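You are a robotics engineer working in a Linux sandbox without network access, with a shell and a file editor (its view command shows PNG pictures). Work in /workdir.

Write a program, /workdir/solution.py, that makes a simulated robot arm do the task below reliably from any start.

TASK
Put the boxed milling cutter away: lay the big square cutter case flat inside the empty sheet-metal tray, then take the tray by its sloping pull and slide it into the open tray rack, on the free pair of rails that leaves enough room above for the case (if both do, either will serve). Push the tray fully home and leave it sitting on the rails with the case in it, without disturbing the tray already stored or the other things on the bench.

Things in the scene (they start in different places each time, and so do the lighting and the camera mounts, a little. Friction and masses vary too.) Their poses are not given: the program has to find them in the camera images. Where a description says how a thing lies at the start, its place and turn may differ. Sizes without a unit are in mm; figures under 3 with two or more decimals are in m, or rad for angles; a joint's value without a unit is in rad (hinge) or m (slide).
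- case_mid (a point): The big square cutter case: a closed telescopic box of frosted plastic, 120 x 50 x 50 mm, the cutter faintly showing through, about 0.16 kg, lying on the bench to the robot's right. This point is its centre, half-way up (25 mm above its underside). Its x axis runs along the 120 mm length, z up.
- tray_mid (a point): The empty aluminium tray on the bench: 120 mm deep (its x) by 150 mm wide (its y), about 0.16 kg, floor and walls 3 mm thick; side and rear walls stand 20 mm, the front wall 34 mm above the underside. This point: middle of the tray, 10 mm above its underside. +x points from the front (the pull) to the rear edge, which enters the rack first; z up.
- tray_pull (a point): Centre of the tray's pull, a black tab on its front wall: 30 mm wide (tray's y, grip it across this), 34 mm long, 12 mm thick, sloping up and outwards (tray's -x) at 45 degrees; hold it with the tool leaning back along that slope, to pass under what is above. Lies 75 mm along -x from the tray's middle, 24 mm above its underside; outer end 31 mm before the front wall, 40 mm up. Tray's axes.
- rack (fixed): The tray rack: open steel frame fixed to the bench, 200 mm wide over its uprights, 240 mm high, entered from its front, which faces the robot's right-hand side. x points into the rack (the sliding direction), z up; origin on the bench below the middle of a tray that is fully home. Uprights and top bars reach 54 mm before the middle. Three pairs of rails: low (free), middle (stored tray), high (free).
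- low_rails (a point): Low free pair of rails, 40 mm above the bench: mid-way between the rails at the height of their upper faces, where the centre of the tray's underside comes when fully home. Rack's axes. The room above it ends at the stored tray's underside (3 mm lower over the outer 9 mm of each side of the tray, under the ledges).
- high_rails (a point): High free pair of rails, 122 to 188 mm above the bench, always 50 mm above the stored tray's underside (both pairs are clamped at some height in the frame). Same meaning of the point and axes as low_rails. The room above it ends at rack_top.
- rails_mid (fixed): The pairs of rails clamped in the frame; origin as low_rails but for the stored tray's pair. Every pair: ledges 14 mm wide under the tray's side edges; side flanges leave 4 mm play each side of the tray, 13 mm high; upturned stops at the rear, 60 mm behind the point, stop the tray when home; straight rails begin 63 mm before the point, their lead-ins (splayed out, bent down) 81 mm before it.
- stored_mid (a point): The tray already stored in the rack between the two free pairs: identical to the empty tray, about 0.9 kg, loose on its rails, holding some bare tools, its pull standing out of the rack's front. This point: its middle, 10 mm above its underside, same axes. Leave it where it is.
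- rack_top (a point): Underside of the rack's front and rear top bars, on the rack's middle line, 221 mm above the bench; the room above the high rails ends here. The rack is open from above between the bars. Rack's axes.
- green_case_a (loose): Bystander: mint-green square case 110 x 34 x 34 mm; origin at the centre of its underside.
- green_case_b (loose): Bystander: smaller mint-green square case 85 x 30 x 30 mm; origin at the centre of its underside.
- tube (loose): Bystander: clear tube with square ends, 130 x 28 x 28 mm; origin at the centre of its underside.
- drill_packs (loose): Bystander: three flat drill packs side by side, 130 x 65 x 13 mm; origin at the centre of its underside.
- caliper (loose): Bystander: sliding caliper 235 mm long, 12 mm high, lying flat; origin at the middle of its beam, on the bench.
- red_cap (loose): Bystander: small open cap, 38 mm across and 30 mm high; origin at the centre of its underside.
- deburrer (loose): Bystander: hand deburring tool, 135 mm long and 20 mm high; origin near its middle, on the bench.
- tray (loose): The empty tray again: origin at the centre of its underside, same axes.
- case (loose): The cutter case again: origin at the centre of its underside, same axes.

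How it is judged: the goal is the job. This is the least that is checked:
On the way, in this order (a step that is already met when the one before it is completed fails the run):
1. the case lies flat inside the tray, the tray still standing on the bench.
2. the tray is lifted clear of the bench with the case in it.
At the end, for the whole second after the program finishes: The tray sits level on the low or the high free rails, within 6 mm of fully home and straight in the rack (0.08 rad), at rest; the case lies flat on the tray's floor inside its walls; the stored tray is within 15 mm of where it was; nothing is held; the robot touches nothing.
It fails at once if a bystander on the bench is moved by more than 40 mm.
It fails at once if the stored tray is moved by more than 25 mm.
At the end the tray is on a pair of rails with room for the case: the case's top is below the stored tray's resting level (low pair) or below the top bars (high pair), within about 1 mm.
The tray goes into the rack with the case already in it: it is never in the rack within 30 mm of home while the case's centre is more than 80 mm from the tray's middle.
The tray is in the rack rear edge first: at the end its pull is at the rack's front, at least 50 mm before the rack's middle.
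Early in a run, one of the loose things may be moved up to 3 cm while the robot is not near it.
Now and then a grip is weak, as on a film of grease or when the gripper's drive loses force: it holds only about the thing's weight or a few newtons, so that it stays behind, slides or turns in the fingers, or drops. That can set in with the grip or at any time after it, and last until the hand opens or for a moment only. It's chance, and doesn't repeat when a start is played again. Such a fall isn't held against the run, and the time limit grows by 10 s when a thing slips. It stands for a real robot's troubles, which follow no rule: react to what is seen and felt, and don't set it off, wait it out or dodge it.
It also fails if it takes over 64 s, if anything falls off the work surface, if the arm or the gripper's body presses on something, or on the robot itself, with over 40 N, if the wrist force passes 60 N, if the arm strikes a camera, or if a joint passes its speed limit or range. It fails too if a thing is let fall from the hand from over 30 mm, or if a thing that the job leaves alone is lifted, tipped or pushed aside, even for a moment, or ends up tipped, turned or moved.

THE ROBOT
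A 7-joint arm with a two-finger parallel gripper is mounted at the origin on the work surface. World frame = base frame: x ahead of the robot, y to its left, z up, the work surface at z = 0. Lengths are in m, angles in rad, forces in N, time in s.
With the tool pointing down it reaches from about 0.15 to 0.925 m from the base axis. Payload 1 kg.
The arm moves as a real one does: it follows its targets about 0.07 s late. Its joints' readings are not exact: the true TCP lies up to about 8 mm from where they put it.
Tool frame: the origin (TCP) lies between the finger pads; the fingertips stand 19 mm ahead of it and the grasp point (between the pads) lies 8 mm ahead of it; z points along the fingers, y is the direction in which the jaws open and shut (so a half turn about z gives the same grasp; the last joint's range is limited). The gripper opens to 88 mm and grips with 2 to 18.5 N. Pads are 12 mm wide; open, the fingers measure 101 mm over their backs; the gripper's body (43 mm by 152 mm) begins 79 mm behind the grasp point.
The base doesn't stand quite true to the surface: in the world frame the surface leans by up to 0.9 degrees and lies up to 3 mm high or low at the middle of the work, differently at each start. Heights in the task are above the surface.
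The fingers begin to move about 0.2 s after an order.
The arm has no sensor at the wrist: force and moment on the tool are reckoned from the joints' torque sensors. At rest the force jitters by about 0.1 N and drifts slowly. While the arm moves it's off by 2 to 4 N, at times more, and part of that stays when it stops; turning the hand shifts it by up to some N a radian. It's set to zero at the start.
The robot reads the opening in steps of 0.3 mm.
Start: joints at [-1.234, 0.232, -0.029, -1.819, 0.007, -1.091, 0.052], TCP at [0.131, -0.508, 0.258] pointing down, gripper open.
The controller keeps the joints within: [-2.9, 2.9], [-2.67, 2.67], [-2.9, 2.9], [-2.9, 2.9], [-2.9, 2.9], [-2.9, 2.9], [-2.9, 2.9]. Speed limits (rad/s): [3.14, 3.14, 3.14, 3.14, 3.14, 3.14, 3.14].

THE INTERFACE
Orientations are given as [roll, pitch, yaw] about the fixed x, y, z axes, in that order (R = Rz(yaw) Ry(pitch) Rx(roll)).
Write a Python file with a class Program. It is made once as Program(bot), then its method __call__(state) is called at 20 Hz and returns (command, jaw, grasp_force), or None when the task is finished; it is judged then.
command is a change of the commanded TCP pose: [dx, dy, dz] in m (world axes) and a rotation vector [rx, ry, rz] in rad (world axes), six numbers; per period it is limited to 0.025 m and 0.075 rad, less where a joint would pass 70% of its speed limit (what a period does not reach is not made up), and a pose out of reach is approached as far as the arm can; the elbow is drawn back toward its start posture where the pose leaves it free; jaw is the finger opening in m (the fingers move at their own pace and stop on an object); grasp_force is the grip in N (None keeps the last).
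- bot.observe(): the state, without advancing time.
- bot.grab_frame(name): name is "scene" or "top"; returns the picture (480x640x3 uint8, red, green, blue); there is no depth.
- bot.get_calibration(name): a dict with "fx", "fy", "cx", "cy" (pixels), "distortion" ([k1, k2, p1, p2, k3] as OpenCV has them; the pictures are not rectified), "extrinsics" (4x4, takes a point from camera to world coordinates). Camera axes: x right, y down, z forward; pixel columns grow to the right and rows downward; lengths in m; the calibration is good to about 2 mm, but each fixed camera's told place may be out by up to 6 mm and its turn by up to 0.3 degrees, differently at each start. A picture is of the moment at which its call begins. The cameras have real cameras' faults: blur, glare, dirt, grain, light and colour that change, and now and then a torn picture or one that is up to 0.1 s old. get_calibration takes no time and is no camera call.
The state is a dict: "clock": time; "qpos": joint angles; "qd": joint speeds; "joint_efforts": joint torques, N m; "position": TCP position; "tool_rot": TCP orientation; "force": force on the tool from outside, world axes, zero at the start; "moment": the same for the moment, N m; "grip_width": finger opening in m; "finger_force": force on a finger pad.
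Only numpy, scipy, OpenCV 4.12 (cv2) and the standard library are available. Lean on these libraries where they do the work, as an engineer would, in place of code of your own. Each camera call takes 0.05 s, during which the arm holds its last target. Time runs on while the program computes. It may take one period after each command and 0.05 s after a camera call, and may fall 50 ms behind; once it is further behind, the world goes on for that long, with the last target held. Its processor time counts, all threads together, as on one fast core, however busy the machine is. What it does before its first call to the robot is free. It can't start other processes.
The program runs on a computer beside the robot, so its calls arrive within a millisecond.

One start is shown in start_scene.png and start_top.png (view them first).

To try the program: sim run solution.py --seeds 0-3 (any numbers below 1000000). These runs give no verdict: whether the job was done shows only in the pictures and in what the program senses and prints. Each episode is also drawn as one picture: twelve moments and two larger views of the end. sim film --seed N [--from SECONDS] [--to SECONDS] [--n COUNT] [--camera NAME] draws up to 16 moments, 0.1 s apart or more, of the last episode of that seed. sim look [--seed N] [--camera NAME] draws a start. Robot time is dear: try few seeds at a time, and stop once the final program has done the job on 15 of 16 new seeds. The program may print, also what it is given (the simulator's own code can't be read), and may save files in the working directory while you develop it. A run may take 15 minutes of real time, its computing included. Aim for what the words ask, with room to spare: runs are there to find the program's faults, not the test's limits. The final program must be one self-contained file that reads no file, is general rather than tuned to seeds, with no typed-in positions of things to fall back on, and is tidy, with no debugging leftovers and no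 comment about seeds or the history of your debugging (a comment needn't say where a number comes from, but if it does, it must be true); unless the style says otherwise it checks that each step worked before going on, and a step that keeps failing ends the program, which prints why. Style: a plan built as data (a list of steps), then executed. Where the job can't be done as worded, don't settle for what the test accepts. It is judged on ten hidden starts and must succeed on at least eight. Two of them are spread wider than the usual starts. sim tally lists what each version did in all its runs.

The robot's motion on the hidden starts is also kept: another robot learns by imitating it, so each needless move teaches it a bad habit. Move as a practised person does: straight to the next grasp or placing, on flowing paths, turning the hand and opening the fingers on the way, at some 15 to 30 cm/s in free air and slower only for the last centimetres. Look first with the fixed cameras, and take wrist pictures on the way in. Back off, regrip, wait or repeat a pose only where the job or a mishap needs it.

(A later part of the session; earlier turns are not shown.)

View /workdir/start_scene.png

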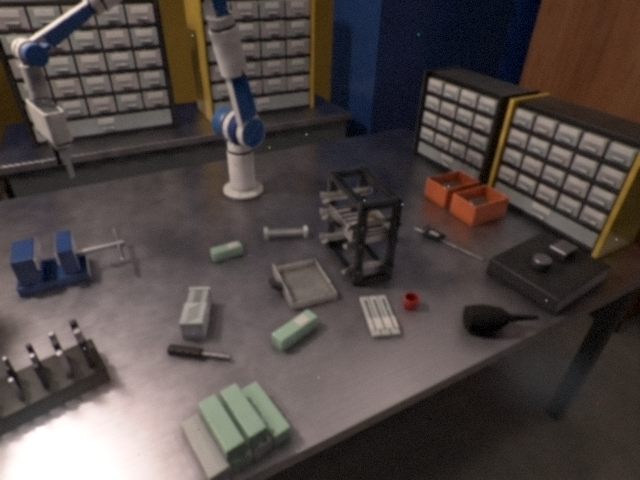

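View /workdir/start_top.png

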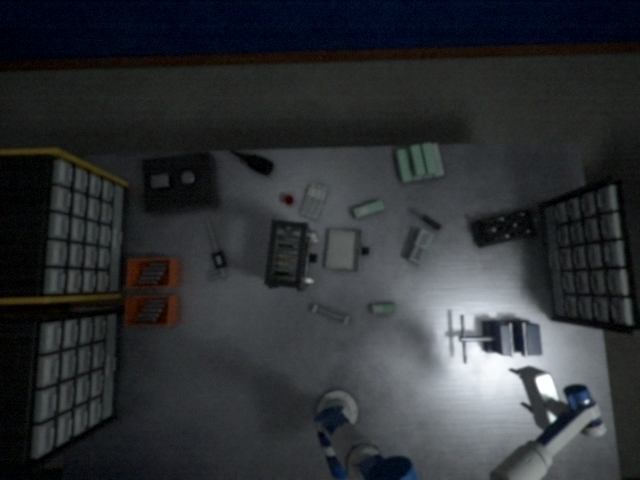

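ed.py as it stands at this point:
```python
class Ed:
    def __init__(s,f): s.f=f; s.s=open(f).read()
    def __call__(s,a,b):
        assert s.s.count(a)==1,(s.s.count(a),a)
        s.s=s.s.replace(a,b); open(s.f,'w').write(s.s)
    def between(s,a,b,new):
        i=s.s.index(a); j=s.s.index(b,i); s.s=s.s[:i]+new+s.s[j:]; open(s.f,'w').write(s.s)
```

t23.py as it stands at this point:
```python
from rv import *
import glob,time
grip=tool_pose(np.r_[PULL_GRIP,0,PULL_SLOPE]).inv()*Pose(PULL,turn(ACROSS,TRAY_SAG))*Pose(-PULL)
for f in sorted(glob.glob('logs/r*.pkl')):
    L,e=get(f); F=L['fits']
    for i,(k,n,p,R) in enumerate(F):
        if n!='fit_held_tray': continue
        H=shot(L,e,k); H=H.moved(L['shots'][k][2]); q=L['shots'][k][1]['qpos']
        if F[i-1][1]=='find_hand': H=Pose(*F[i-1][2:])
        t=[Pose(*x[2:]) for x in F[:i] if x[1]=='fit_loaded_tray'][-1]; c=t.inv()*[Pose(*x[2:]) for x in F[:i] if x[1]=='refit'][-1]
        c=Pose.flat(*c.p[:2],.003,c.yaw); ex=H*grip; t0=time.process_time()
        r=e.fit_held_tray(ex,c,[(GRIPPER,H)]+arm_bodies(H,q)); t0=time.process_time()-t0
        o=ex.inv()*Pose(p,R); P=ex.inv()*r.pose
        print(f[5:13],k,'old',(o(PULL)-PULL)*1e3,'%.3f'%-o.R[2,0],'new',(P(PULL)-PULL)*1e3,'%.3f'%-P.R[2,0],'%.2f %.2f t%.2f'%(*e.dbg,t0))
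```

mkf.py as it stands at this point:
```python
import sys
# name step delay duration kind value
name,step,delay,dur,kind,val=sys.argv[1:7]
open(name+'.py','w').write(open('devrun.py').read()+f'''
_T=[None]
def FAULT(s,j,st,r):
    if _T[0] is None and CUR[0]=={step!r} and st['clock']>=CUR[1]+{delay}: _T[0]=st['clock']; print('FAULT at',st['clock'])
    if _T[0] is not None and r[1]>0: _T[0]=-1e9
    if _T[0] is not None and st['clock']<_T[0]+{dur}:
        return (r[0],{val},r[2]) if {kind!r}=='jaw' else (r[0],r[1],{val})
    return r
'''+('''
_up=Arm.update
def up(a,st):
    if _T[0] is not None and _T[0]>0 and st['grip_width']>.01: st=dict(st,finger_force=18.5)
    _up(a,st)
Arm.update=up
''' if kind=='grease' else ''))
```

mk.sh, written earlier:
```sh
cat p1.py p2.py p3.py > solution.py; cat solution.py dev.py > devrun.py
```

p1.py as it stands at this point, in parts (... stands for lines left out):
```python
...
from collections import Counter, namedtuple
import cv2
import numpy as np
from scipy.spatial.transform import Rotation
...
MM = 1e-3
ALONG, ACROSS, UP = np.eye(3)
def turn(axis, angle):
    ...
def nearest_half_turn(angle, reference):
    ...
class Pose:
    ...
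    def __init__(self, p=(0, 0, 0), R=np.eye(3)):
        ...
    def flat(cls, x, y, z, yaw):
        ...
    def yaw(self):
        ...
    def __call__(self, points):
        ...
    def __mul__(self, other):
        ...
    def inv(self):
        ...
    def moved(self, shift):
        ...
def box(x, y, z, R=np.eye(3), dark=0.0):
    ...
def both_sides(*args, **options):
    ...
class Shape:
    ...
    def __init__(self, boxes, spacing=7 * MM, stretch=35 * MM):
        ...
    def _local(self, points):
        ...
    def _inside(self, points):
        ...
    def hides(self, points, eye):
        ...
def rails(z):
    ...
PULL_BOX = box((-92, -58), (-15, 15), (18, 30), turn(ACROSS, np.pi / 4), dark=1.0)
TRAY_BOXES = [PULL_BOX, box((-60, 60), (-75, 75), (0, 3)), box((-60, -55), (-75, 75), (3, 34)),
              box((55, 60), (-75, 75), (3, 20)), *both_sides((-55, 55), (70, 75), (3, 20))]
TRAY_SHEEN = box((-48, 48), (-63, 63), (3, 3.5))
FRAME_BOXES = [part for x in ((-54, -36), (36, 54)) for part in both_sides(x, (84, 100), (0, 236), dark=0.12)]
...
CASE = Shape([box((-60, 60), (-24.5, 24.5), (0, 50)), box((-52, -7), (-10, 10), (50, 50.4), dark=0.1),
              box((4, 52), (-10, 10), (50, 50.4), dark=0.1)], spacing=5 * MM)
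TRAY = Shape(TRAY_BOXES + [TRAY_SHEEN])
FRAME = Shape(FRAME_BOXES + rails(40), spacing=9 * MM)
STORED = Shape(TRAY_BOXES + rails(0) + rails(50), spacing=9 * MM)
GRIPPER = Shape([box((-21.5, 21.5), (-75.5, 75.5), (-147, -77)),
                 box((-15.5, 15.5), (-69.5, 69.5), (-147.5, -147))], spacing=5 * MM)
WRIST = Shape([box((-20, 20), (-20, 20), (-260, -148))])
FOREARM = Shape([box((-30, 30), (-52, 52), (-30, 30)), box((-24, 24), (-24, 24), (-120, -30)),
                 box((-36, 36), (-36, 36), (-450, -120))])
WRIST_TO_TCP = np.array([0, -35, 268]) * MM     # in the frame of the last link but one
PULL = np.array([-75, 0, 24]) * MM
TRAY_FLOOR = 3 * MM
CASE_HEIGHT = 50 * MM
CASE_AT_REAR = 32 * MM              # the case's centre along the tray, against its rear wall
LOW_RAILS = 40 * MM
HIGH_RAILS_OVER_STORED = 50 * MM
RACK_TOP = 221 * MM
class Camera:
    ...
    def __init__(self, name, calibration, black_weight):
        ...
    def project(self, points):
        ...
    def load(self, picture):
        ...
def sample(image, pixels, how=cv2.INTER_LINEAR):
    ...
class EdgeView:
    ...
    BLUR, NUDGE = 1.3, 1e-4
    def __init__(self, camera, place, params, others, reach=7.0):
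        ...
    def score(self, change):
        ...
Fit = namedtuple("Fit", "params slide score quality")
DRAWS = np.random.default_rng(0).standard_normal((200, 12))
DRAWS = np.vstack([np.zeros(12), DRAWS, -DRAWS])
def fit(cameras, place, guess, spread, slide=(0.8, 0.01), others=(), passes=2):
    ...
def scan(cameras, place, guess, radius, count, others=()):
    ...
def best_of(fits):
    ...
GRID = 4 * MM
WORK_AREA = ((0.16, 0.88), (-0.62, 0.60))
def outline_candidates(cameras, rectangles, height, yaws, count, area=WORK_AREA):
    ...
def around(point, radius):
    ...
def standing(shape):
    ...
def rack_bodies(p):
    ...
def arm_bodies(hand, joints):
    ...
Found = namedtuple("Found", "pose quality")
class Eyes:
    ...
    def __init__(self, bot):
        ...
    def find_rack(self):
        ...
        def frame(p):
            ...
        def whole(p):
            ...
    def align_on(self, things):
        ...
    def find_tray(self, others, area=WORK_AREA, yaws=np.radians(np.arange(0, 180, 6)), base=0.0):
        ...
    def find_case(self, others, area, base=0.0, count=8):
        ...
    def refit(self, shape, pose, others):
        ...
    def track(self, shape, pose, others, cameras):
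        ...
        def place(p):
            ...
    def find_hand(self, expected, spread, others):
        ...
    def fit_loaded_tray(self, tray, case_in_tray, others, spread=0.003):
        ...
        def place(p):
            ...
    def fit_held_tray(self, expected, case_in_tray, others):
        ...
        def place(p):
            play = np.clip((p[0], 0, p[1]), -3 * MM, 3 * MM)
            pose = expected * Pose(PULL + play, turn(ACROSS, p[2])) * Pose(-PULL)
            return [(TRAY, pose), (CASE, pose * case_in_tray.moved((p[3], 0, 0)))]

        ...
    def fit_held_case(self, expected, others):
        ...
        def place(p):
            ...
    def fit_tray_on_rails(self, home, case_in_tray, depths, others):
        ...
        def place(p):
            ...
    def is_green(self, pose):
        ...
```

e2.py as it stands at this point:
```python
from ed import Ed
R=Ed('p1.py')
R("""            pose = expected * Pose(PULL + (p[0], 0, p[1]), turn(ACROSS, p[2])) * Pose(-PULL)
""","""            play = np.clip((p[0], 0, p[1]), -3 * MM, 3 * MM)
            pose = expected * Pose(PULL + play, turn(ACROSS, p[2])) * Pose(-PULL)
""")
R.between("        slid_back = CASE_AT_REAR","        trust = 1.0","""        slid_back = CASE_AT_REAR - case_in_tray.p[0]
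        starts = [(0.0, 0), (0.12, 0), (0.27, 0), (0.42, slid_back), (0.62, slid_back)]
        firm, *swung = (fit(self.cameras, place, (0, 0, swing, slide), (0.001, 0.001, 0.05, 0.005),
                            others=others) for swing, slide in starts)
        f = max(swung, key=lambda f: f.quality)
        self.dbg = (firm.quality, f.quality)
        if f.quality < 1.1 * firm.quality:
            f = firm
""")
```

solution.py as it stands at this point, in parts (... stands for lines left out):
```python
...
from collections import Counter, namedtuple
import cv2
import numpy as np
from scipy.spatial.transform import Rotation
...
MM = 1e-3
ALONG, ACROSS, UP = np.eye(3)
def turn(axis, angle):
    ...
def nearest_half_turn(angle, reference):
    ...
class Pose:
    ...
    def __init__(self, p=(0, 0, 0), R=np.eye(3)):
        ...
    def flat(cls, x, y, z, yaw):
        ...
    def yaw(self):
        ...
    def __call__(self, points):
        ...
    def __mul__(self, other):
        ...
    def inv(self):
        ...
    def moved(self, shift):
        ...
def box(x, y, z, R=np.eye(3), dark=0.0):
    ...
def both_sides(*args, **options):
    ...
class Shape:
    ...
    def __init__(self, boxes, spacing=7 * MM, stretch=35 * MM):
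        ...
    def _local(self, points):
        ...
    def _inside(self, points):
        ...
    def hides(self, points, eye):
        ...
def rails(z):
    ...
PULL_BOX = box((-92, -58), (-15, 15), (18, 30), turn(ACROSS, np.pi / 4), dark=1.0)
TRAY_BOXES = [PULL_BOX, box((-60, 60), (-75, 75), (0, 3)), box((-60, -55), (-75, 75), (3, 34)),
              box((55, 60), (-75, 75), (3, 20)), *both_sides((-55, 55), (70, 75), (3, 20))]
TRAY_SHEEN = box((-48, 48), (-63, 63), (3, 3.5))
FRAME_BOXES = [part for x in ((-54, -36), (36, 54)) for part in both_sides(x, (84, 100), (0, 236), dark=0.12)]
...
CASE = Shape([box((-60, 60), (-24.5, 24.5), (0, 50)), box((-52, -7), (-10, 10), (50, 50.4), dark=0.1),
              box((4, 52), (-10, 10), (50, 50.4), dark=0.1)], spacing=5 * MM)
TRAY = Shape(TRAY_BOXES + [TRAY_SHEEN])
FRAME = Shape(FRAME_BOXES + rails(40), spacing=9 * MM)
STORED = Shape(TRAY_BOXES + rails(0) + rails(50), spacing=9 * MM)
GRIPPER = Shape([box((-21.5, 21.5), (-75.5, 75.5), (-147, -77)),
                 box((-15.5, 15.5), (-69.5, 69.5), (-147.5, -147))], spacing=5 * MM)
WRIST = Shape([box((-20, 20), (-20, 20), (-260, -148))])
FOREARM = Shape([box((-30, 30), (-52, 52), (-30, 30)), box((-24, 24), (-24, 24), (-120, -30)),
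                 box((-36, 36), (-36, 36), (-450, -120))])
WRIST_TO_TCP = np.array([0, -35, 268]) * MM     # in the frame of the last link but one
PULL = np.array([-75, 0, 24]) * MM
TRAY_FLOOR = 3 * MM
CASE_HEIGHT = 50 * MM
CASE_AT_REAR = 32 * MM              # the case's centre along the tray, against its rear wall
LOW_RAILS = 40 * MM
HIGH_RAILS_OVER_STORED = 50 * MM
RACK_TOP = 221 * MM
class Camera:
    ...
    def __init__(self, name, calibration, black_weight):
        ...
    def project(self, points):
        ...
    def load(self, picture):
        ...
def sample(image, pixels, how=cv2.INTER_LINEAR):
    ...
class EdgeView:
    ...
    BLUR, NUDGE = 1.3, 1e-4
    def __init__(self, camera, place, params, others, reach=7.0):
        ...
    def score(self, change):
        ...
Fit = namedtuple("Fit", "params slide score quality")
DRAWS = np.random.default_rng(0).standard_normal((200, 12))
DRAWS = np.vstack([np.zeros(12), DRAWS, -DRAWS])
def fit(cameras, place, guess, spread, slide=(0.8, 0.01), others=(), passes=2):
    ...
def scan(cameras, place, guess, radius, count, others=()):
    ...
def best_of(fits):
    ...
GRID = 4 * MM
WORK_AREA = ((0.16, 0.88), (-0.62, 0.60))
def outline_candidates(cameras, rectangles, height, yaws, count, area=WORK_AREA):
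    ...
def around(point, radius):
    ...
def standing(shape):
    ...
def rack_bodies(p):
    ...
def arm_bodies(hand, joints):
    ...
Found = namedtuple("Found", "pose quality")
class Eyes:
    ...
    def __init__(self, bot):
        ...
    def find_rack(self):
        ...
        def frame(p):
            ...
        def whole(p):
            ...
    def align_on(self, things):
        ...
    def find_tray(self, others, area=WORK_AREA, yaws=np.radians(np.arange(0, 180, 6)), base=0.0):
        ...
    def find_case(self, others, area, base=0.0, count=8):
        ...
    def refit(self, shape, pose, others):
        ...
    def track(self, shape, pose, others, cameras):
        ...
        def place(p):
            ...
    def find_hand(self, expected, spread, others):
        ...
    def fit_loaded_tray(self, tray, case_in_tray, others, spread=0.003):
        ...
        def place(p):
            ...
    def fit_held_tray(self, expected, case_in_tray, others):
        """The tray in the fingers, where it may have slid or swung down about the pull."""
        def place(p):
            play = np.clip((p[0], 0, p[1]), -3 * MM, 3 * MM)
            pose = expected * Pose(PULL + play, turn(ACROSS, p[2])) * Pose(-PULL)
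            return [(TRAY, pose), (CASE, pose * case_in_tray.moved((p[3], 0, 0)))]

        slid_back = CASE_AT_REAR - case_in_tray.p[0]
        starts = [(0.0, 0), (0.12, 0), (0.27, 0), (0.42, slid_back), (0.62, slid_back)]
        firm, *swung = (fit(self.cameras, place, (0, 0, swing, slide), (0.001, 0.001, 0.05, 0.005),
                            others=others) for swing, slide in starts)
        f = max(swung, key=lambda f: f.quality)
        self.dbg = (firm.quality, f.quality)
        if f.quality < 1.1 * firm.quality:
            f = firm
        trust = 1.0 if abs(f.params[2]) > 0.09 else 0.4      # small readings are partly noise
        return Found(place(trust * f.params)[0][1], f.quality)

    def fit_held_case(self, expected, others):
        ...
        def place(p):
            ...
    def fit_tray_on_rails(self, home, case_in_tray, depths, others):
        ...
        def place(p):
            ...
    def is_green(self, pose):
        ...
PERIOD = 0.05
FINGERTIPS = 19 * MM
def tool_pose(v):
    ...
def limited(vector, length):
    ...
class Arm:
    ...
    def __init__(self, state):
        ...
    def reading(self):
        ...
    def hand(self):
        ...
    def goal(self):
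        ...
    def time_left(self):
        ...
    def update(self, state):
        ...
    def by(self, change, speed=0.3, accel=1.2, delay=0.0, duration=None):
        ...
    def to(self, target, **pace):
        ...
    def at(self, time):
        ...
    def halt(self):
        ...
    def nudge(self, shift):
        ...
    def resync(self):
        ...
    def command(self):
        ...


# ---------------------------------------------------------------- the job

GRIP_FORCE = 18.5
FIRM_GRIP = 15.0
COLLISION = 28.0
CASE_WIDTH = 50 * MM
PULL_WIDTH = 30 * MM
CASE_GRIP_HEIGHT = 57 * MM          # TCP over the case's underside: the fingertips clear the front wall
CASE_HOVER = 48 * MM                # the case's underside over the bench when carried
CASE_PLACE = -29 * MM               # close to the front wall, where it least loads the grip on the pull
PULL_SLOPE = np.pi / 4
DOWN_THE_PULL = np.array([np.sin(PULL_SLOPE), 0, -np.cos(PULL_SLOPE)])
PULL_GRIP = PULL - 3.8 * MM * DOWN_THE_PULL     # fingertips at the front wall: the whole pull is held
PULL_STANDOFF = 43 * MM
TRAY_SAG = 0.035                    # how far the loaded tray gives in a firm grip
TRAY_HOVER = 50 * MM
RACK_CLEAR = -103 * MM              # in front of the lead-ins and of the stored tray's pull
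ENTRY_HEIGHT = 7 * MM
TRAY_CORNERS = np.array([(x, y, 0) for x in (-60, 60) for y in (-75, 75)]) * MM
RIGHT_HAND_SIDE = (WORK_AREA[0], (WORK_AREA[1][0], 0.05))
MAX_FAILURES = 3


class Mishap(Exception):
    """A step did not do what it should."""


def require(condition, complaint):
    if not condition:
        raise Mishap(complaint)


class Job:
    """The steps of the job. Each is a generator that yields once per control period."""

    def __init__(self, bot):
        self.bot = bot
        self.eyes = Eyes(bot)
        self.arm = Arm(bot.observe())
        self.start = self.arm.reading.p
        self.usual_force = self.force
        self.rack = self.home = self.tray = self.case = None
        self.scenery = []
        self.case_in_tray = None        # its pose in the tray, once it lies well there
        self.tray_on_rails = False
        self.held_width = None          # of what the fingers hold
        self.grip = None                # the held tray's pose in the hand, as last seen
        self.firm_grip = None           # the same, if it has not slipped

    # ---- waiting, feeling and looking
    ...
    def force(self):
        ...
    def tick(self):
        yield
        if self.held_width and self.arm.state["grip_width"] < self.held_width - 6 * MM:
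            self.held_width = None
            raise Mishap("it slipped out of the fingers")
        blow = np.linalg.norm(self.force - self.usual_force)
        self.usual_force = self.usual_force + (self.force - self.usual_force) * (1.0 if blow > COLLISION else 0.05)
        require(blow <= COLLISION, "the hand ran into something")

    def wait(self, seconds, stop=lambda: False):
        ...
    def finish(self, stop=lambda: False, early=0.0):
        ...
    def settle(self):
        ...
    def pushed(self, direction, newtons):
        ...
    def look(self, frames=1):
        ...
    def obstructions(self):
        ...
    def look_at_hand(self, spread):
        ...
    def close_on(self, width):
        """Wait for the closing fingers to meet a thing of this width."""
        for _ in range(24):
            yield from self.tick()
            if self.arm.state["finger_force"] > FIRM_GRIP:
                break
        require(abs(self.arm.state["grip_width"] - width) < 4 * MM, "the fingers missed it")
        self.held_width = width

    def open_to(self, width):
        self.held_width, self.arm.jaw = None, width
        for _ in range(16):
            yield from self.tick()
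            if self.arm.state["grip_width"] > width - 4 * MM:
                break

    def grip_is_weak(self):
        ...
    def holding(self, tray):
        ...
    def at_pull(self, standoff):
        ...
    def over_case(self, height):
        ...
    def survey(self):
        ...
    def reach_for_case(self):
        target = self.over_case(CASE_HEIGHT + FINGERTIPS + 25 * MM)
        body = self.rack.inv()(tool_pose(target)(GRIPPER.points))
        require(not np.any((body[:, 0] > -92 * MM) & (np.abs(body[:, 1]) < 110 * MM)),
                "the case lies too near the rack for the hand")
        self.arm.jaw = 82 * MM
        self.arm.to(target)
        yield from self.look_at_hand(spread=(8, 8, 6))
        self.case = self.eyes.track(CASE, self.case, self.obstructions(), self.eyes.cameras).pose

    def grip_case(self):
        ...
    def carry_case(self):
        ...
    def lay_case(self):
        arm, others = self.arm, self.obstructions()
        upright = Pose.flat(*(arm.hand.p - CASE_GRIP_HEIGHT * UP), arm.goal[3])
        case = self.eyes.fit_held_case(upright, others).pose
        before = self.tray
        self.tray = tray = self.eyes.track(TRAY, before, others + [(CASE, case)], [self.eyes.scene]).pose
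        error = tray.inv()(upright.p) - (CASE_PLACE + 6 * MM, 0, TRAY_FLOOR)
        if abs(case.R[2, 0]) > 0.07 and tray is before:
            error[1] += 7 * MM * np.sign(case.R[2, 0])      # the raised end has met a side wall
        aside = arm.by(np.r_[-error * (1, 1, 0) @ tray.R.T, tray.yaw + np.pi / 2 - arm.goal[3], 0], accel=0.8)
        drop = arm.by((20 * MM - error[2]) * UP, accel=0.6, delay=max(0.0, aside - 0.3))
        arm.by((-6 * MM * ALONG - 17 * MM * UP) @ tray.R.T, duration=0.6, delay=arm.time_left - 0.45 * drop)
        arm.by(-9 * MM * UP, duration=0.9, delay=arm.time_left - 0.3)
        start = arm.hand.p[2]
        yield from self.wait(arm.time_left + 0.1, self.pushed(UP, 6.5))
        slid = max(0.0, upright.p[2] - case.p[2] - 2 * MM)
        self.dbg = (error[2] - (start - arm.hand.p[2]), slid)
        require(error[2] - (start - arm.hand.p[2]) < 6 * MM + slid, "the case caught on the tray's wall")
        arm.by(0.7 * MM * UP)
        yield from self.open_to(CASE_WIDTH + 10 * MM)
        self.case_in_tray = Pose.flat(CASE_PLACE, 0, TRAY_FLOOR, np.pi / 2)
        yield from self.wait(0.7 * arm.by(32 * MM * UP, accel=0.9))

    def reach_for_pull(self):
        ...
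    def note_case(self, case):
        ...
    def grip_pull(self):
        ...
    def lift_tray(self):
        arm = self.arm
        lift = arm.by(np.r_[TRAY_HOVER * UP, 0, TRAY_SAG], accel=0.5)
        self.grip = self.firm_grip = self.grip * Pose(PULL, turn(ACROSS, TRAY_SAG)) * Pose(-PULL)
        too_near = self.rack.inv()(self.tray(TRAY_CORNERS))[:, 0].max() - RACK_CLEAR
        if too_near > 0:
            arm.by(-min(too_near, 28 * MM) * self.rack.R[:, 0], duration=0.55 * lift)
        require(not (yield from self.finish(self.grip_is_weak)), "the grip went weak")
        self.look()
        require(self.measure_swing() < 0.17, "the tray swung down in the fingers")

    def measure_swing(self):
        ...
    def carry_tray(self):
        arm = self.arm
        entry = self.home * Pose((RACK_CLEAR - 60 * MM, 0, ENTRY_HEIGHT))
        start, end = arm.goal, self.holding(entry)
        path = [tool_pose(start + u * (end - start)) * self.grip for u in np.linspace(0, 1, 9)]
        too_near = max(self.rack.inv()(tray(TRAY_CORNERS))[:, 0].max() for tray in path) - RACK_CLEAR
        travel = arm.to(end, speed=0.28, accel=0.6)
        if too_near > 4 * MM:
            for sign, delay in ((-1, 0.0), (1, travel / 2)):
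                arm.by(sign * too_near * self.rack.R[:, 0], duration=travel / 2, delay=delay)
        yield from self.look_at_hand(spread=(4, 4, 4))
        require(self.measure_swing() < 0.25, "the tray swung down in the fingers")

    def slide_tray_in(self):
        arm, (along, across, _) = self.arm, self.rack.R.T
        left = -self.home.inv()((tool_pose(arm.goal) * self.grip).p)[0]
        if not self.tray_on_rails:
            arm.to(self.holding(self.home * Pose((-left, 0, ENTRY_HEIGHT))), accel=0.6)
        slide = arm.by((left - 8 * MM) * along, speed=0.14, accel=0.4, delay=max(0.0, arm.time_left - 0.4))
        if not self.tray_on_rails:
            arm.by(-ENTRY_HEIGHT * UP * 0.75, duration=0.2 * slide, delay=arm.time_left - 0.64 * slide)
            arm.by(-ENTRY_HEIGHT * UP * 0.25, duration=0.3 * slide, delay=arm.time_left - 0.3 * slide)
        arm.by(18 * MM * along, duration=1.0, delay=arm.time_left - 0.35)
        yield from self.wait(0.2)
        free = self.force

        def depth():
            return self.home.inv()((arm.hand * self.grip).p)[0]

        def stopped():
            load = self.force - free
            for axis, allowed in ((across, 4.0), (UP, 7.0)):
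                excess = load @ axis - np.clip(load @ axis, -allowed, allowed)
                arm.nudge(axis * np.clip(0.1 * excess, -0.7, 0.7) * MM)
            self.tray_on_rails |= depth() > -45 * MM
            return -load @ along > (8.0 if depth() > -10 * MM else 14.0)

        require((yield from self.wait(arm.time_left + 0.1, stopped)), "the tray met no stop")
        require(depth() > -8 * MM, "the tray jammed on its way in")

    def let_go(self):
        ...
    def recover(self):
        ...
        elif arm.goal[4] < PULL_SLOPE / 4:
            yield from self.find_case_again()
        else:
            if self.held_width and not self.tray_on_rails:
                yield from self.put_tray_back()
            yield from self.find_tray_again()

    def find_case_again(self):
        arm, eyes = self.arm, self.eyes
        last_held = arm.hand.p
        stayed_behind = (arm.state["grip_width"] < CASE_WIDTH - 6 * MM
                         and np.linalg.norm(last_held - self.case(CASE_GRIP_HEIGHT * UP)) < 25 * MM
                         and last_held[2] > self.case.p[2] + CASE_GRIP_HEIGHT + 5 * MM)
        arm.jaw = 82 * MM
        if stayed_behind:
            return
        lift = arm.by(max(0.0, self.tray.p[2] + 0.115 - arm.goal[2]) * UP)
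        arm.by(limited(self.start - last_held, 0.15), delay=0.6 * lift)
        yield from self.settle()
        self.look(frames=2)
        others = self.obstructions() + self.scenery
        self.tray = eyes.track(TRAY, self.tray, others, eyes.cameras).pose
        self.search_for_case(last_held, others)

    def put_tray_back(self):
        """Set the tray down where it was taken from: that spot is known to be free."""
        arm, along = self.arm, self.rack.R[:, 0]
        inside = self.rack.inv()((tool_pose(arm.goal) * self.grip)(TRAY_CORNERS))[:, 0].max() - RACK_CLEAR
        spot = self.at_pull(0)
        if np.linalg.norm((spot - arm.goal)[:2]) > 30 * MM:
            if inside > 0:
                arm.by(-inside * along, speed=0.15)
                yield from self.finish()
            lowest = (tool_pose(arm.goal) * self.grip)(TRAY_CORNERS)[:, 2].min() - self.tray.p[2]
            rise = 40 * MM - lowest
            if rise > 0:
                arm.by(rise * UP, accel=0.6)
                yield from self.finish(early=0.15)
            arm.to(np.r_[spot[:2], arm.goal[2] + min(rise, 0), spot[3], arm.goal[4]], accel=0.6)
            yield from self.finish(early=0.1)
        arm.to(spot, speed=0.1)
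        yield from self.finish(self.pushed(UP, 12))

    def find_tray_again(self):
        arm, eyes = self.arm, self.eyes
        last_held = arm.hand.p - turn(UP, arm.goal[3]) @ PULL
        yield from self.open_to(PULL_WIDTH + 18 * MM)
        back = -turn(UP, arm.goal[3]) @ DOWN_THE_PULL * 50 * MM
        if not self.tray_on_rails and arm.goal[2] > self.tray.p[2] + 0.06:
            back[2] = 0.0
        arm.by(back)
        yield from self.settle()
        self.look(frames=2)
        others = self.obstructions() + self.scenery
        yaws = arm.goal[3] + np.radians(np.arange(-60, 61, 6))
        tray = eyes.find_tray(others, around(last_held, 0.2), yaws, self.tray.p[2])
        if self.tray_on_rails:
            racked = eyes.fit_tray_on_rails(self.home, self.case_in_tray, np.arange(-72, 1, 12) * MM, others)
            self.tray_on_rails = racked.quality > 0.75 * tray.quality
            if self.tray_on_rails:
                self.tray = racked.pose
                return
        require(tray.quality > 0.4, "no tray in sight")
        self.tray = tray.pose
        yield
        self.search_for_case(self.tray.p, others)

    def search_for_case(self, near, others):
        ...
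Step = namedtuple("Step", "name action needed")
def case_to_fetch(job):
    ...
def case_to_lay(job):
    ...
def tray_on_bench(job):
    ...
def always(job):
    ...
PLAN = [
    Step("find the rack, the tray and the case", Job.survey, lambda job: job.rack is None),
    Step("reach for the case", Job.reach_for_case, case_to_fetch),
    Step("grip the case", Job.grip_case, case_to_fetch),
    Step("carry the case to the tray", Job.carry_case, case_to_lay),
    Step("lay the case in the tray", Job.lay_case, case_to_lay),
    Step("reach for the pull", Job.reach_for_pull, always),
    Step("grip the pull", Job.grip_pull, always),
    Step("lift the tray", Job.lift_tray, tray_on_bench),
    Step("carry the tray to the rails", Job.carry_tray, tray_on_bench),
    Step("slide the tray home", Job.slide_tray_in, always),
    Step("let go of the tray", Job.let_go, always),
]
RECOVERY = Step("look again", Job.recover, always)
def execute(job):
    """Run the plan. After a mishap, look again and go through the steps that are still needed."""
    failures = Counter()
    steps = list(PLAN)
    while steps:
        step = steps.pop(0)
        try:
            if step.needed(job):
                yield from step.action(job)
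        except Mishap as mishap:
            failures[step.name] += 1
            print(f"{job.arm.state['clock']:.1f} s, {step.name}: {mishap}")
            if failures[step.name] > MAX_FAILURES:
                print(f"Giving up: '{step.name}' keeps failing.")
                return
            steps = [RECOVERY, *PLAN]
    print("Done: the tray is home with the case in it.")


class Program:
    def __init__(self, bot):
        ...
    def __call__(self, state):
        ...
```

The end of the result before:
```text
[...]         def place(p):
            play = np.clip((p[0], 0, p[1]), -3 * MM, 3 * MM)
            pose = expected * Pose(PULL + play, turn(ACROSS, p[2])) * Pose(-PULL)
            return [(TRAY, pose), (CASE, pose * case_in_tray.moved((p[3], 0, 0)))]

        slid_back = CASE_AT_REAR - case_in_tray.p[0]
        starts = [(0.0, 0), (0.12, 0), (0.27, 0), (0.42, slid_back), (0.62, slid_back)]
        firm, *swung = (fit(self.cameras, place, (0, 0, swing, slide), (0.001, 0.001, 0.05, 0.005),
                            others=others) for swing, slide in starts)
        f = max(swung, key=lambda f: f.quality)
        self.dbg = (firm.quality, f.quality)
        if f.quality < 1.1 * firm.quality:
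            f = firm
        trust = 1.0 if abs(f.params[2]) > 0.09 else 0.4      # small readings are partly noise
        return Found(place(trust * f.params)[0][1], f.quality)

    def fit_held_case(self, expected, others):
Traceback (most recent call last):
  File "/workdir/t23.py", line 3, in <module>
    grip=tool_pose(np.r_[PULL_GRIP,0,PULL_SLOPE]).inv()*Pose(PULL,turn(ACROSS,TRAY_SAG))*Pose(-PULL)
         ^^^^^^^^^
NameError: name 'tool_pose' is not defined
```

```bash
cd /workdir && export OMP_NUM_THREADS=1 OPENBLAS_NUM_THREADS=1; python3 - <<'E'
from ed import Ed
R=Ed('p1.py')
R("""            play = np.clip((p[0], 0, p[1]), -3 * MM, 3 * MM)
            pose = expected * Pose(PULL + play,""","""            pose = expected * Pose(PULL + (p[0], 0, p[1]),""")
E
sh mk.sh; sed -i '1a from solution import tool_pose,PULL_GRIP,PULL_SLOPE,TRAY_SAG' t23.py; python3 t23.py
```

```text
r1984870 5 old [ 4.  -0.  -0.3] 0.057 new [ 1.   0.  -0.4] 0.013 0.84 0.85 t0.15
r1984870 6 old [ 2.6  0.  -3.1] -0.002 new [ 0.3  0.  -0.4] 0.010 0.89 0.89 t0.15
r1984928 5 old [ 3.6 -0.  -2.5] -0.004 new [ 0.6  0.  -0.4] 0.004 0.76 0.77 t0.15
r1984928 6 old [2.9 0.  2.2] 0.031 new [0.7 0.  0.1] 0.003 0.72 0.78 t0.15
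r1985015 5 old [ 1.2  0.  -0.6] 0.001 new [ 0.3  0.  -0. ] 0.002 0.75 0.75 t0.14
r1985015 6 old [2.  0.  2.1] 0.007 new [0.5 0.  0.3] -0.004 0.86 0.88 t0.13
r1985034 5 old [ 4.5  0.  -2.9] 0.025 new [ 1.  -0.  -0.4] 0.018 0.74 0.75 t0.14
r1985034 6 old [ 3.6  0.  -3. ] 0.021 new [ 0.8 -0.  -0.4] 0.016 0.75 0.74 t0.14
r1992381 5 old [ 4.6 -0.   2.7] 0.124 new [ 3.  -0.   0.7] 0.091 0.86 0.86 t0.14
r1992381 6 old [3.6 0.  3.9] 0.136 new [0.7 0.  0.1] 0.032 0.78 0.79 t0.15
r1994827 10 old [ 0.5 -0.  -0.4] 0.027 new [ 0.3 -0.  -0.5] 0.022 0.82 0.83 t0.14
r1994827 11 old [ 1.4 -0.  -3.1] -0.019 new [ 0.4  0.  -0.2] 0.017 0.81 0.82 t0.14
r1995240 5 old [1.4 0.  0.9] -0.006 new [0.9 0.  0.4] -0.011 0.79 0.80 t0.14
r1995240 6 old [ 1.6  0.  -0.3] -0.008 new [ 0.6  0.  -0.2] -0.009 0.73 0.79 t0.13
r1995958 7 old [ 1.6 -0.   0.7] -0.012 new [ 0.9 -0.   0.4] -0.011 0.78 0.78 t0.14
r1995958 8 old [ 1.4 -0.  -0.3] -0.013 new [ 0.9  0.  -0.3] -0.018 0.71 0.72 t0.13
r1997070 5 old [ 1.3 -0.  -0.5] -0.015 new [ 0.8 -0.  -0.2] -0.015 0.75 0.76 t0.13
r1997070 6 old [ 1.4  0.  -0.2] -0.025 new [ 0.9  0.  -0.2] -0.030 0.80 0.83 t0.16
r2036798 5 old [1.4 0.  1.6] 0.002 new [0.4 0.  0.3] -0.020 0.69 0.73 t0.15
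r2036798 6 old [1.6 0.  1.6] -0.014 new [0.8 0.  0.5] -0.027 0.68 0.68 t0.16
r2036882 5 old [ 1.3 -0.   0.1] -0.001 new [ 0.5 -0.   0.2] -0.002 0.79 0.80 t0.15
r2036882 6 old [ 1.  -0.   0.3] 0.008 new [ 0.5 -0.   0. ] 0.006 0.74 0.72 t0.14
r2036925 5 old [1.5 0.  1.9] 0.009 new [1.1 0.  0.7] -0.003 0.77 0.76 t0.15
r2036925 6 old [ 0.6 -0.  -0.3] -0.017 new [ 0.5 -0.  -0.2] -0.016 0.72 0.72 t0.14
r2036971 5 old [ 1.9 -0.   2.9] 0.023 new [ 0.8 -0.   0. ] -0.014 0.66 0.67 t0.16
r2036971 6 old [ 1.6 -0.   1.9] 0.010 new [ 1.  -0.   0.2] -0.014 0.69 0.69 t0.15
r2046223 10 old [ 1.7 -0.   0.5] -0.006 new [ 0.9 -0.   0.2] -0.010 0.72 0.78 t0.15
r2046223 11 old [ 0.8 -0.  -1.3] -0.013 new [ 0.5 -0.  -0.4] -0.002 0.88 0.89 t0.14
r2054061 5 old [2.1 0.  1.5] 0.344 new [ 1.2 -0.   0.2] 0.326 0.53 0.63 t0.14
r2054061 12 old [1.2 0.  1.3] 0.008 new [0.9 0.  0.4] -0.004 0.73 0.74 t0.14
r2054061 13 old [ 3.2  0.  10.7] 0.113 new [ 0.7 -0.   0.3] -0.015 0.64 0.64 t0.15
r2058475 5 old [ 0.5  0.  -2. ] 0.004 new [ 0.4  0.  -0.6] 0.015 0.83 0.85 t0.16
r2058475 6 old [ 6.3  0.  -1.5] 0.393 new [ 3.5 -0.  -0.1] 0.403 0.55 0.76 t0.14
r2058475 11 old [ 0.7 -0.  -1.9] 0.001 new [ 0.4  0.  -0.7] 0.012 0.80 0.84 t0.15
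r2058475 12 old [ 2.2 -0.   0.8] 0.032 new [ 1.2  0.  -0.1] 0.019 0.71 0.76 t0.15
```

```bash
cd /workdir && export OMP_NUM_THREADS=1 OPENBLAS_NUM_THREADS=1; cat > e3.py <<'E'
from ed import Ed
R=Ed('p1.py')
R("""        self.dbg = (firm.quality, f.quality)
""","")
R("trust = 1.0 if abs(f.params[2]) > 0.09 else 0.4      # small readings are partly noise","trust = np.interp(f.params[2], (0.04, 0.09), (0.35, 1.0))       # small readings are partly noise")
R("may have slid or swung down about the pull","may have swung down about the pull")
R=Ed('p3.py')
R('''def require(condition, complaint):
    if not condition:
        raise Mishap(complaint)
''','''class Slip(Mishap):
    """The grip did not hold."""


def require(condition, complaint, kind=Mishap):
    if not condition:
        raise kind(complaint)
''')
R('raise Mishap("it slipped out of the fingers")','raise Slip("it slipped out of the fingers")')
R("""        self.firm_grip = None           # the same, if it has not slipped
""","""        self.firm_grip = None           # the same, if it has not slipped
        self.mishap = None
""")
R.between("        for _ in range(24):\n","    def open_to","""        met = 0
        for _ in range(24):
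            yield from self.tick()
            met += self.arm.state["grip_width"] < width + 3 * MM
            if met > 3 or not self.grip_is_weak():
                break
        require(abs(self.arm.state["grip_width"] - width) < 4 * MM, "the fingers missed it")
        require(not self.grip_is_weak(), "the grip is weak", Slip)
        self.held_width = width

""")
R("17 * MM * UP) @ tray.R.T, duration=0.6","15 * MM * UP) @ tray.R.T, duration=0.55")
R("arm.by(-9 * MM * UP, duration=0.9, delay=arm.time_left - 0.3)","arm.by(-11 * MM * UP, duration=1.1, delay=arm.time_left - 0.3)")
R('''require(not (yield from self.finish(self.grip_is_weak)), "the grip went weak")
        self.look()
        require(self.measure_swing() < 0.17, "the tray swung down in the fingers")
''','''require(not (yield from self.finish(self.grip_is_weak)), "the grip went weak", Slip)
        self.look()
        require(self.measure_swing() < SWUNG, "the tray swung down in the fingers", Slip)
''')
R('''        yield from self.look_at_hand(spread=(4, 4, 4))
        require(self.measure_swing() < 0.25, "the tray swung down in the fingers")
''','''        require(not (yield from self.finish(self.grip_is_weak)), "the grip went weak", Slip)
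        yield from self.look_at_hand(spread=(4, 4, 4))
        require(self.measure_swing() < SWUNG, "the tray swung down in the fingers", Slip)
''')
R("TRAY_HOVER =","SWUNG = 0.2                         # hanging this far, it is set down and gripped afresh\nTRAY_HOVER =")
R("""((across, 4.0), (UP, 7.0))""","((across, 4.0), (UP, 6.0))")
R("np.clip(0.1 * excess, -0.7, 0.7)","np.clip(0.12 * excess, -1.0, 1.0)")
R("(8.0 if depth() > -10 * MM else 14.0)","(8.0 if depth() > -3 * MM else 14.0)")
R.between("    def find_case_again","    def find_tray_again",'''    def find_case_again(self):
        arm = self.arm
        arm.jaw = WIDE_OPEN
        if isinstance(self.mishap, Slip):
            carried = (arm.hand.p - self.case.p) * (1, 1, 0)
            if np.linalg.norm(carried) < 25 * MM:       # it stayed behind, right under the hand
                yield from self.open_to(CASE_WIDTH + 10 * MM)
                arm.jaw = WIDE_OPEN
                return
            self.case = self.case.moved(carried)
        aside = self.case.p + limited(self.start - self.case.p, 0.2)
        lift = arm.by(max(0.0, self.tray.p[2] + 0.115 - arm.goal[2]) * UP)
        arm.by((aside - arm.goal[:3]) * (1, 1, 0), delay=0.6 * lift)
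        yield from self.settle()
        self.look(frames=2)
        others = self.obstructions() + self.scenery
        self.tray = self.eyes.track(TRAY, self.tray, others, self.eyes.cameras).pose
        self.search_for_case(self.case.p, others)

    def put_tray_back(self):
        """Set the tray down where it was taken from, since that spot is known to be free."""
        arm, along = self.arm, self.rack.R[:, 0]
        yield from self.settle()
        self.look()
        if self.measure_swing() > SWUNG:        # the case has slid back: leave room to take it again
            too_near = self.rack.inv()(self.tray.p)[0] + CASE_AT_REAR + 76 * MM - RACK_CLEAR
            self.tray = self.tray.moved(-np.clip(too_near, 0, 65 * MM) * along)
        corners = (tool_pose(arm.goal) * self.grip)(TRAY_CORNERS)
        spot = self.at_pull(0)
        if np.linalg.norm((spot - arm.goal)[:2]) > 70 * MM:
            inside = self.rack.inv()(corners)[:, 0].max() - RACK_CLEAR
            if inside > 0:
                arm.by(-inside * along, speed=0.15)
                yield from self.finish()
            rise = self.tray.p[2] + 40 * MM - corners[:, 2].min()
            if rise > 0:
                arm.by(rise * UP, accel=0.6)
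                yield from self.finish(early=0.3)
            arm.to(np.r_[spot[:2], arm.goal[2] + min(rise, 0), spot[3], arm.goal[4]], accel=0.6)
            yield from self.finish(early=0.2)
        arm.to(spot + np.r_[2 * MM * UP, 0, 0], speed=0.1)
        yield from self.finish(self.pushed(UP, 12))

''')
R("arm.jaw = 82 * MM","arm.jaw = WIDE_OPEN")
R("CASE_WIDTH = 50 * MM\n","WIDE_OPEN = 82 * MM\nCASE_WIDTH = 50 * MM\n")
R("""            failures[step.name] += 1
""","""            job.mishap = mishap
            failures[step.name] += 1
""")
E
python3 e3.py; python3 - <<'E'
from ed import Ed
R=Ed('p3.py')
R("""                yield from self.open_to(CASE_WIDTH + 10 * MM)
                arm.jaw = WIDE_OPEN
                return
""","""                yield from self.wait(0.2)
                return
""")
E
sh mk.sh; python3 -m pyflakes solution.py
python3 mkf.py fa carry_case 0.0 0.12 jaw 0.054; python3 mkf.py fb carry_case 0.55 0.15 jaw 0.056;  python3 mkf.py fc lift_tray 0 99 grease 2; python3 mkf.py fd carry_tray 0.5 99 force 4
(sim run fa.py --seeds 114; sim run fb.py --seeds 115; sim run fc.py --seeds 110; sim run fd.py --seeds 116 ) 2>&1
```

```text
seed 114: ran (20.9 s, 2.25 s of it while the program computed)
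  peaks (forces smoothed over 0.04 s; joint_speed as a share of its limit): {'wrist_N': 10.88, 'joint_speed': 0.21}
  printed:
       0.2 find_rack [648.5 118.6   0. ] 1.37 q0.82 h 103
       0.2 find_tray [ 546.  -141.8   -2.8] 1.46 q0.64 
       0.2 find_case [ 494.  -415.1    3. ] -0.04 q0.84 
       0.2 refit [ 0.1 -0.3  0.4] -0.00 q0.63 pitch -0.000
       0.2 refit [0.3 0.1 0.2] 0.00 q0.84 pitch -0.000
       4.0 find_hand [-0.5 -1.   2.4] 0.00 q0.75 
       4.0 track [0. 0. 0.] -0.00 q0.57 0.57 0.58
       4.7 track [0. 0. 0.] -0.00 q0.54 0.54 0.54
    FAULT at 4.9667
    5.4 s, carry the case to the tray: it slipped out of the fingers
       6.0 find_hand [-0.3 -1.1  2.6] 0.00 q0.72 
       6.0 track [0. 0. 0.] -0.00 q0.58 0.58 0.58
       6.7 track [  1.5 -24.2   0. ] 0.01 q0.56 0.35 0.56
       8.7 find_hand [-3.2 -1.2  2.6] 0.00 q0.62 
       8.7 fit_held_case [-0.1  0.   1.1] 0.00 q0.42 pitch 0.003
       8.7 track [0. 0. 0.] -0.00 q0.42 0.42 0.45
       laid [-0.1  0. ]
       12.7 find_hand [-0.8 -3.6 -1.1] 0.00 q0.87 
       12.7 fit_loaded_tray [-5.   0.   2.4] 0.01 q0.59 pitch -0.000
       12.9 refit [2.1 0.  1.5] 0.00 q0.78 pitch -0.000
       14.7 fit_held_tray [ 1.1 -0.   0.4] 0.00 q0.61 pitch 0.005
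       16.2 find_hand [-3.3 -2.8 -1.9] 0.00 q0.85 
       16.2 fit_held_tray [ 0.9 -0.   0.1] 0.00 q0.73 pitch -0.002
       18.4 stop at [ 1.3 -0.2 -0.7] rails 153 q [-0.5  0.5  0.4 -1.7  0.8 -1.   1.1]
       19.6 fit_tray_on_rails [ 1.4  2.9 -1.6] -0.01 q0.97 pitch -0.000
    Done: the tray is home with the case in it.
       logs/r2093746.pkl
seed 114 drawn, picture: /workdir/pics/film_82_114.png
1 run
seed 115: ran (23.23 s, 2.23 s of it while the program computed)
  peaks (forces smoothed over 0.04 s; joint_speed as a share of its limit): {'wrist_N': 13.55, 'joint_speed': 0.21}
  printed:
       0.2 find_rack [473.4 288.5   0. ] 1.41 q0.88 h 114
       0.2 find_tray [483.2 -30.4  -2.5] 1.61 q0.92 
       0.2 find_case [ 565.2 -243.1    0.2] 0.20 q0.99 
       0.2 refit [ 0.2 -0.   0.3] -0.00 q0.93 pitch -0.000
       0.2 refit [0.2 0.1 0.1] 0.00 q0.99 pitch -0.000
       4.6 find_hand [0.6 6.3 0.8] 0.00 q0.91 
       4.6 track [0. 0. 0.] 0.00 q0.81 0.81 0.80
       5.3 track [-15.4   8.4   0. ] 0.00 q0.86 0.38 0.86
    FAULT at 6.0667
    6.6 s, carry the case to the tray: it slipped out of the fingers
       8.0 track [0. 0. 0.] -0.00 q0.80 0.80 0.79
       8.0 find_case [ 515.5 -163.5    1.1] 0.16 q0.92 
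       9.2 find_hand [0.4 5.3 1.9] 0.00 q1.02 
       9.2 track [0. 0. 0.] 0.00 q0.81 0.81 0.81
       11.3 find_hand [-0.2  5.5  1.9] 0.00 q1.02 
       11.3 fit_held_case [-0.3  0.   0.4] -0.00 q0.70 pitch 0.006
       11.3 track [0. 0. 0.] -0.00 q0.82 0.82 0.83
       laid [2.6 0. ]
       15.1 find_hand [1.7 4.9 2.3] 0.00 q1.05 
       15.1 fit_loaded_tray [ 1.4 -1.8  1.3] -0.01 q0.86 pitch -0.000
       15.2 refit [ 1.7 -0.3  1.3] 0.01 q0.82 pitch -0.000
       17.1 fit_held_tray [0.4 0.  0.3] 0.00 q0.79 pitch -0.012
       18.7 find_hand [-0.3  3.6  3.3] 0.00 q0.96 
       18.7 fit_held_tray [0.6 0.  0.1] 0.00 q0.74 pitch -0.022
       20.7 stop at [-1.2 -0.7 -1.5] rails 40 q [-0.2  0.5  0.3 -2.2  1.2 -0.7  0.7]
       21.9 fit_tray_on_rails [1.1 2.  0. ] -0.01 q1.05 pitch -0.000
    Done: the tray is home with the case in it.
       logs/r2096719.pkl
seed 115 drawn, picture: /workdir/pics/film_83_115.png
1 run
seed 110: ran (31.45 s, 2.75 s of it while the program computed)
  peaks (forces smoothed over 0.04 s; joint_speed as a share of its limit): {'wrist_N': 10.22, 'joint_speed': 0.32}
  printed:
       0.2 find_rack [512.4 169.    0. ] 1.27 q1.04 h 78
       0.2 find_tray [555.3   0.5  -0.9] 1.20 q1.03 
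       0.2 find_case [ 422.  -230.6   -1. ] -0.00 q0.91 
       0.2 refit [0.2 0.1 0.1] 0.00 q1.03 pitch -0.000
       0.2 refit [0.3 0.1 0.1] 0.00 q0.91 pitch -0.000
       4.2 find_hand [-5.8  5.2  2.5] 0.00 q0.86 
       4.2 track [0. 0. 0.] -0.00 q0.74 0.74 0.74
       4.9 track [0. 0. 0.] 0.00 q1.02 1.02 1.02
       6.9 find_hand [-10.    4.5   2.5] 0.00 q0.90 
       6.9 fit_held_case [ 1.4  0.  -0.7] 0.00 q0.70 pitch -0.028
       6.9 track [-23.9   2.6   0. ] -0.01 q0.86 0.15 0.86
       laid [1.7 0. ]
       10.8 find_hand [-12.9   3.7  -3.5] 0.00 q0.88 
       10.8 fit_loaded_tray [-0.4 -0.1 -0.1] -0.01 q0.90 pitch -0.000
       10.9 refit [-0.5  0.8 -0.1] -0.00 q0.96 pitch -0.000
    FAULT at 11.875
       12.8 fit_held_tray [1.3 0.  0.5] 0.00 q0.66 pitch 0.383
    12.8 s, lift the tray: the tray swung down in the fingers
       13.0 fit_held_tray [1.4 0.  0.7] 0.00 q0.79 pitch 0.388
       15.2 find_tray [540.3 -54.8  -2.8] 1.12 q0.88 
       15.4 find_case [548.9 -27.7   2.5] -0.37 q0.94 
       17.6 find_hand [-3.7 -0.3  6.2] 0.00 q0.92 
       17.6 track [0. 0. 0.] -0.00 q0.71 0.71 0.71
       19.6 find_hand [-4.3  1.3  6.2] 0.00 q0.94 
       19.6 fit_held_case [ 0.8  0.  -1. ] 0.00 q0.86 pitch -0.016
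       19.6 track [0. 0. 0.] -0.00 q0.75 0.75 0.81
       laid [1.9 0. ]
       23.5 find_hand [-12.1   2.9  -3.2] 0.00 q0.91 
       23.5 fit_loaded_tray [-2.9  0.9  1.7] -0.00 q0.85 pitch -0.000
       23.6 refit [-1.5  0.5  0. ] -0.01 q0.92 pitch -0.000
       25.6 fit_held_tray [ 0.6 -0.   0. ] 0.00 q0.72 pitch 0.001
       26.9 find_hand [-11.4   4.7   1.2] 0.00 q0.85 
       26.9 fit_held_tray [ 0.4 -0.  -0.3] 0.00 q0.79 pitch 0.008
       28.9 stop at [0.2 0.1 2. ] rails 128 q [-0.4  0.4  0.3 -2.1  1.  -0.9  0.9]
       30.1 fit_tray_on_rails [-1.6 -1.  -0.4] -0.00 q1.06 pitch -0.000
    Done: the tray is home with the case in it.
       logs/r2100587.pkl
seed 110 drawn, picture: /workdir/pics/film_84_110.png
1 run
seed 116: ran (32.97 s, 2.67 s of it while the program computed)
  peaks (forces smoothed over 0.04 s; joint_speed as a share of its limit): {'wrist_N': 11.02, 'joint_speed': 0.26}
  printed:
       0.2 find_rack [550.1 199.8   0. ] 1.47 q0.90 h 90
       0.2 find_tray [ 534.5 -169.5   -3.8] 0.87 q0.88 
       0.2 find_case [ 576.4 -378.    -3.4] -0.51 q0.86 
       0.2 refit [ 0.3 -0.   0.3] 0.00 q0.88 pitch -0.000
       0.2 refit [-0.1  0.1  0.1] -0.00 q0.86 pitch -0.000
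       4.4 find_hand [-1.6 10.3 -3.5] 0.00 q0.67 
       4.4 track [-14.3  20.7   0. ] -0.01 q0.52 0.11 0.52
       5.1 track [0. 0. 0.] 0.00 q0.83 0.83 0.83
       6.8 find_hand [-3.5  9.7 -3.5] 0.00 q0.49 
       6.8 fit_held_case [ 1. -0.  1.] 0.00 q0.45 pitch -0.020
       6.8 track [0. 0. 0.] 0.00 q0.55 0.55 0.55
       laid [-0.7  0. ]
       10.7 find_hand [-5.7  7.8 -5.5] 0.00 q0.87 
       10.7 fit_loaded_tray [1.6 0.1 0.5] 0.00 q0.91 pitch -0.000
       10.8 refit [-0.5  2.4  0.2] 0.00 q0.89 pitch -0.000
       12.7 fit_held_tray [1.  0.  0.1] 0.00 q0.87 pitch -0.005
    FAULT at 13.225
    13.3 s, carry the tray to the rails: the grip went weak
       13.5 fit_held_tray [ 0.7 -0.  -1.1] 0.00 q0.65 pitch 0.589
       16.2 find_tray [ 539.5 -163.6   -2.5] 0.89 q0.83 
       16.3 find_case [ 553.8 -137.1    0.9] -0.67 q0.94 
       18.5 find_hand [1.7 8.1 0.4] 0.00 q0.52 
       18.5 track [0. 0. 0.] 0.00 q0.57 0.57 0.57
       20.5 find_hand [2.6 9.1 0.4] 0.00 q0.54 
       20.5 fit_held_case [0.6 0.  0.3] -0.00 q0.29 pitch -0.013
       20.5 track [0. 0. 0.] 0.00 q0.51 0.51 0.52
       laid [0.2 0. ]
       24.6 find_hand [-5.   8.  -5.1] 0.00 q0.86 
       24.6 fit_loaded_tray [-0.1 -0.7 -0.6] -0.01 q0.91 pitch -0.000
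       24.7 refit [-0.6  0.5  0.8] 0.00 q0.80 pitch -0.000
       26.5 fit_held_tray [0.9 0.  0.3] 0.00 q0.85 pitch -0.006
       28.3 find_hand [-4.3  9.1 -4.4] 0.00 q0.94 
       28.3 fit_held_tray [0.7 0.  0.1] 0.00 q0.84 pitch -0.015
       30.5 stop at [ 0.5 -1.2 -0.8] rails 140 q [-0.4  0.4  0.3 -1.9  0.8 -1.   1. ]
       31.7 fit_tray_on_rails [-4.3  1.9  1.4] -0.02 q0.86 pitch -0.000
    Done: the tray is home with the case in it.
       logs/r2104787.pkl
seed 116 drawn, picture: /workdir/pics/film_85_116.png
1 run
```

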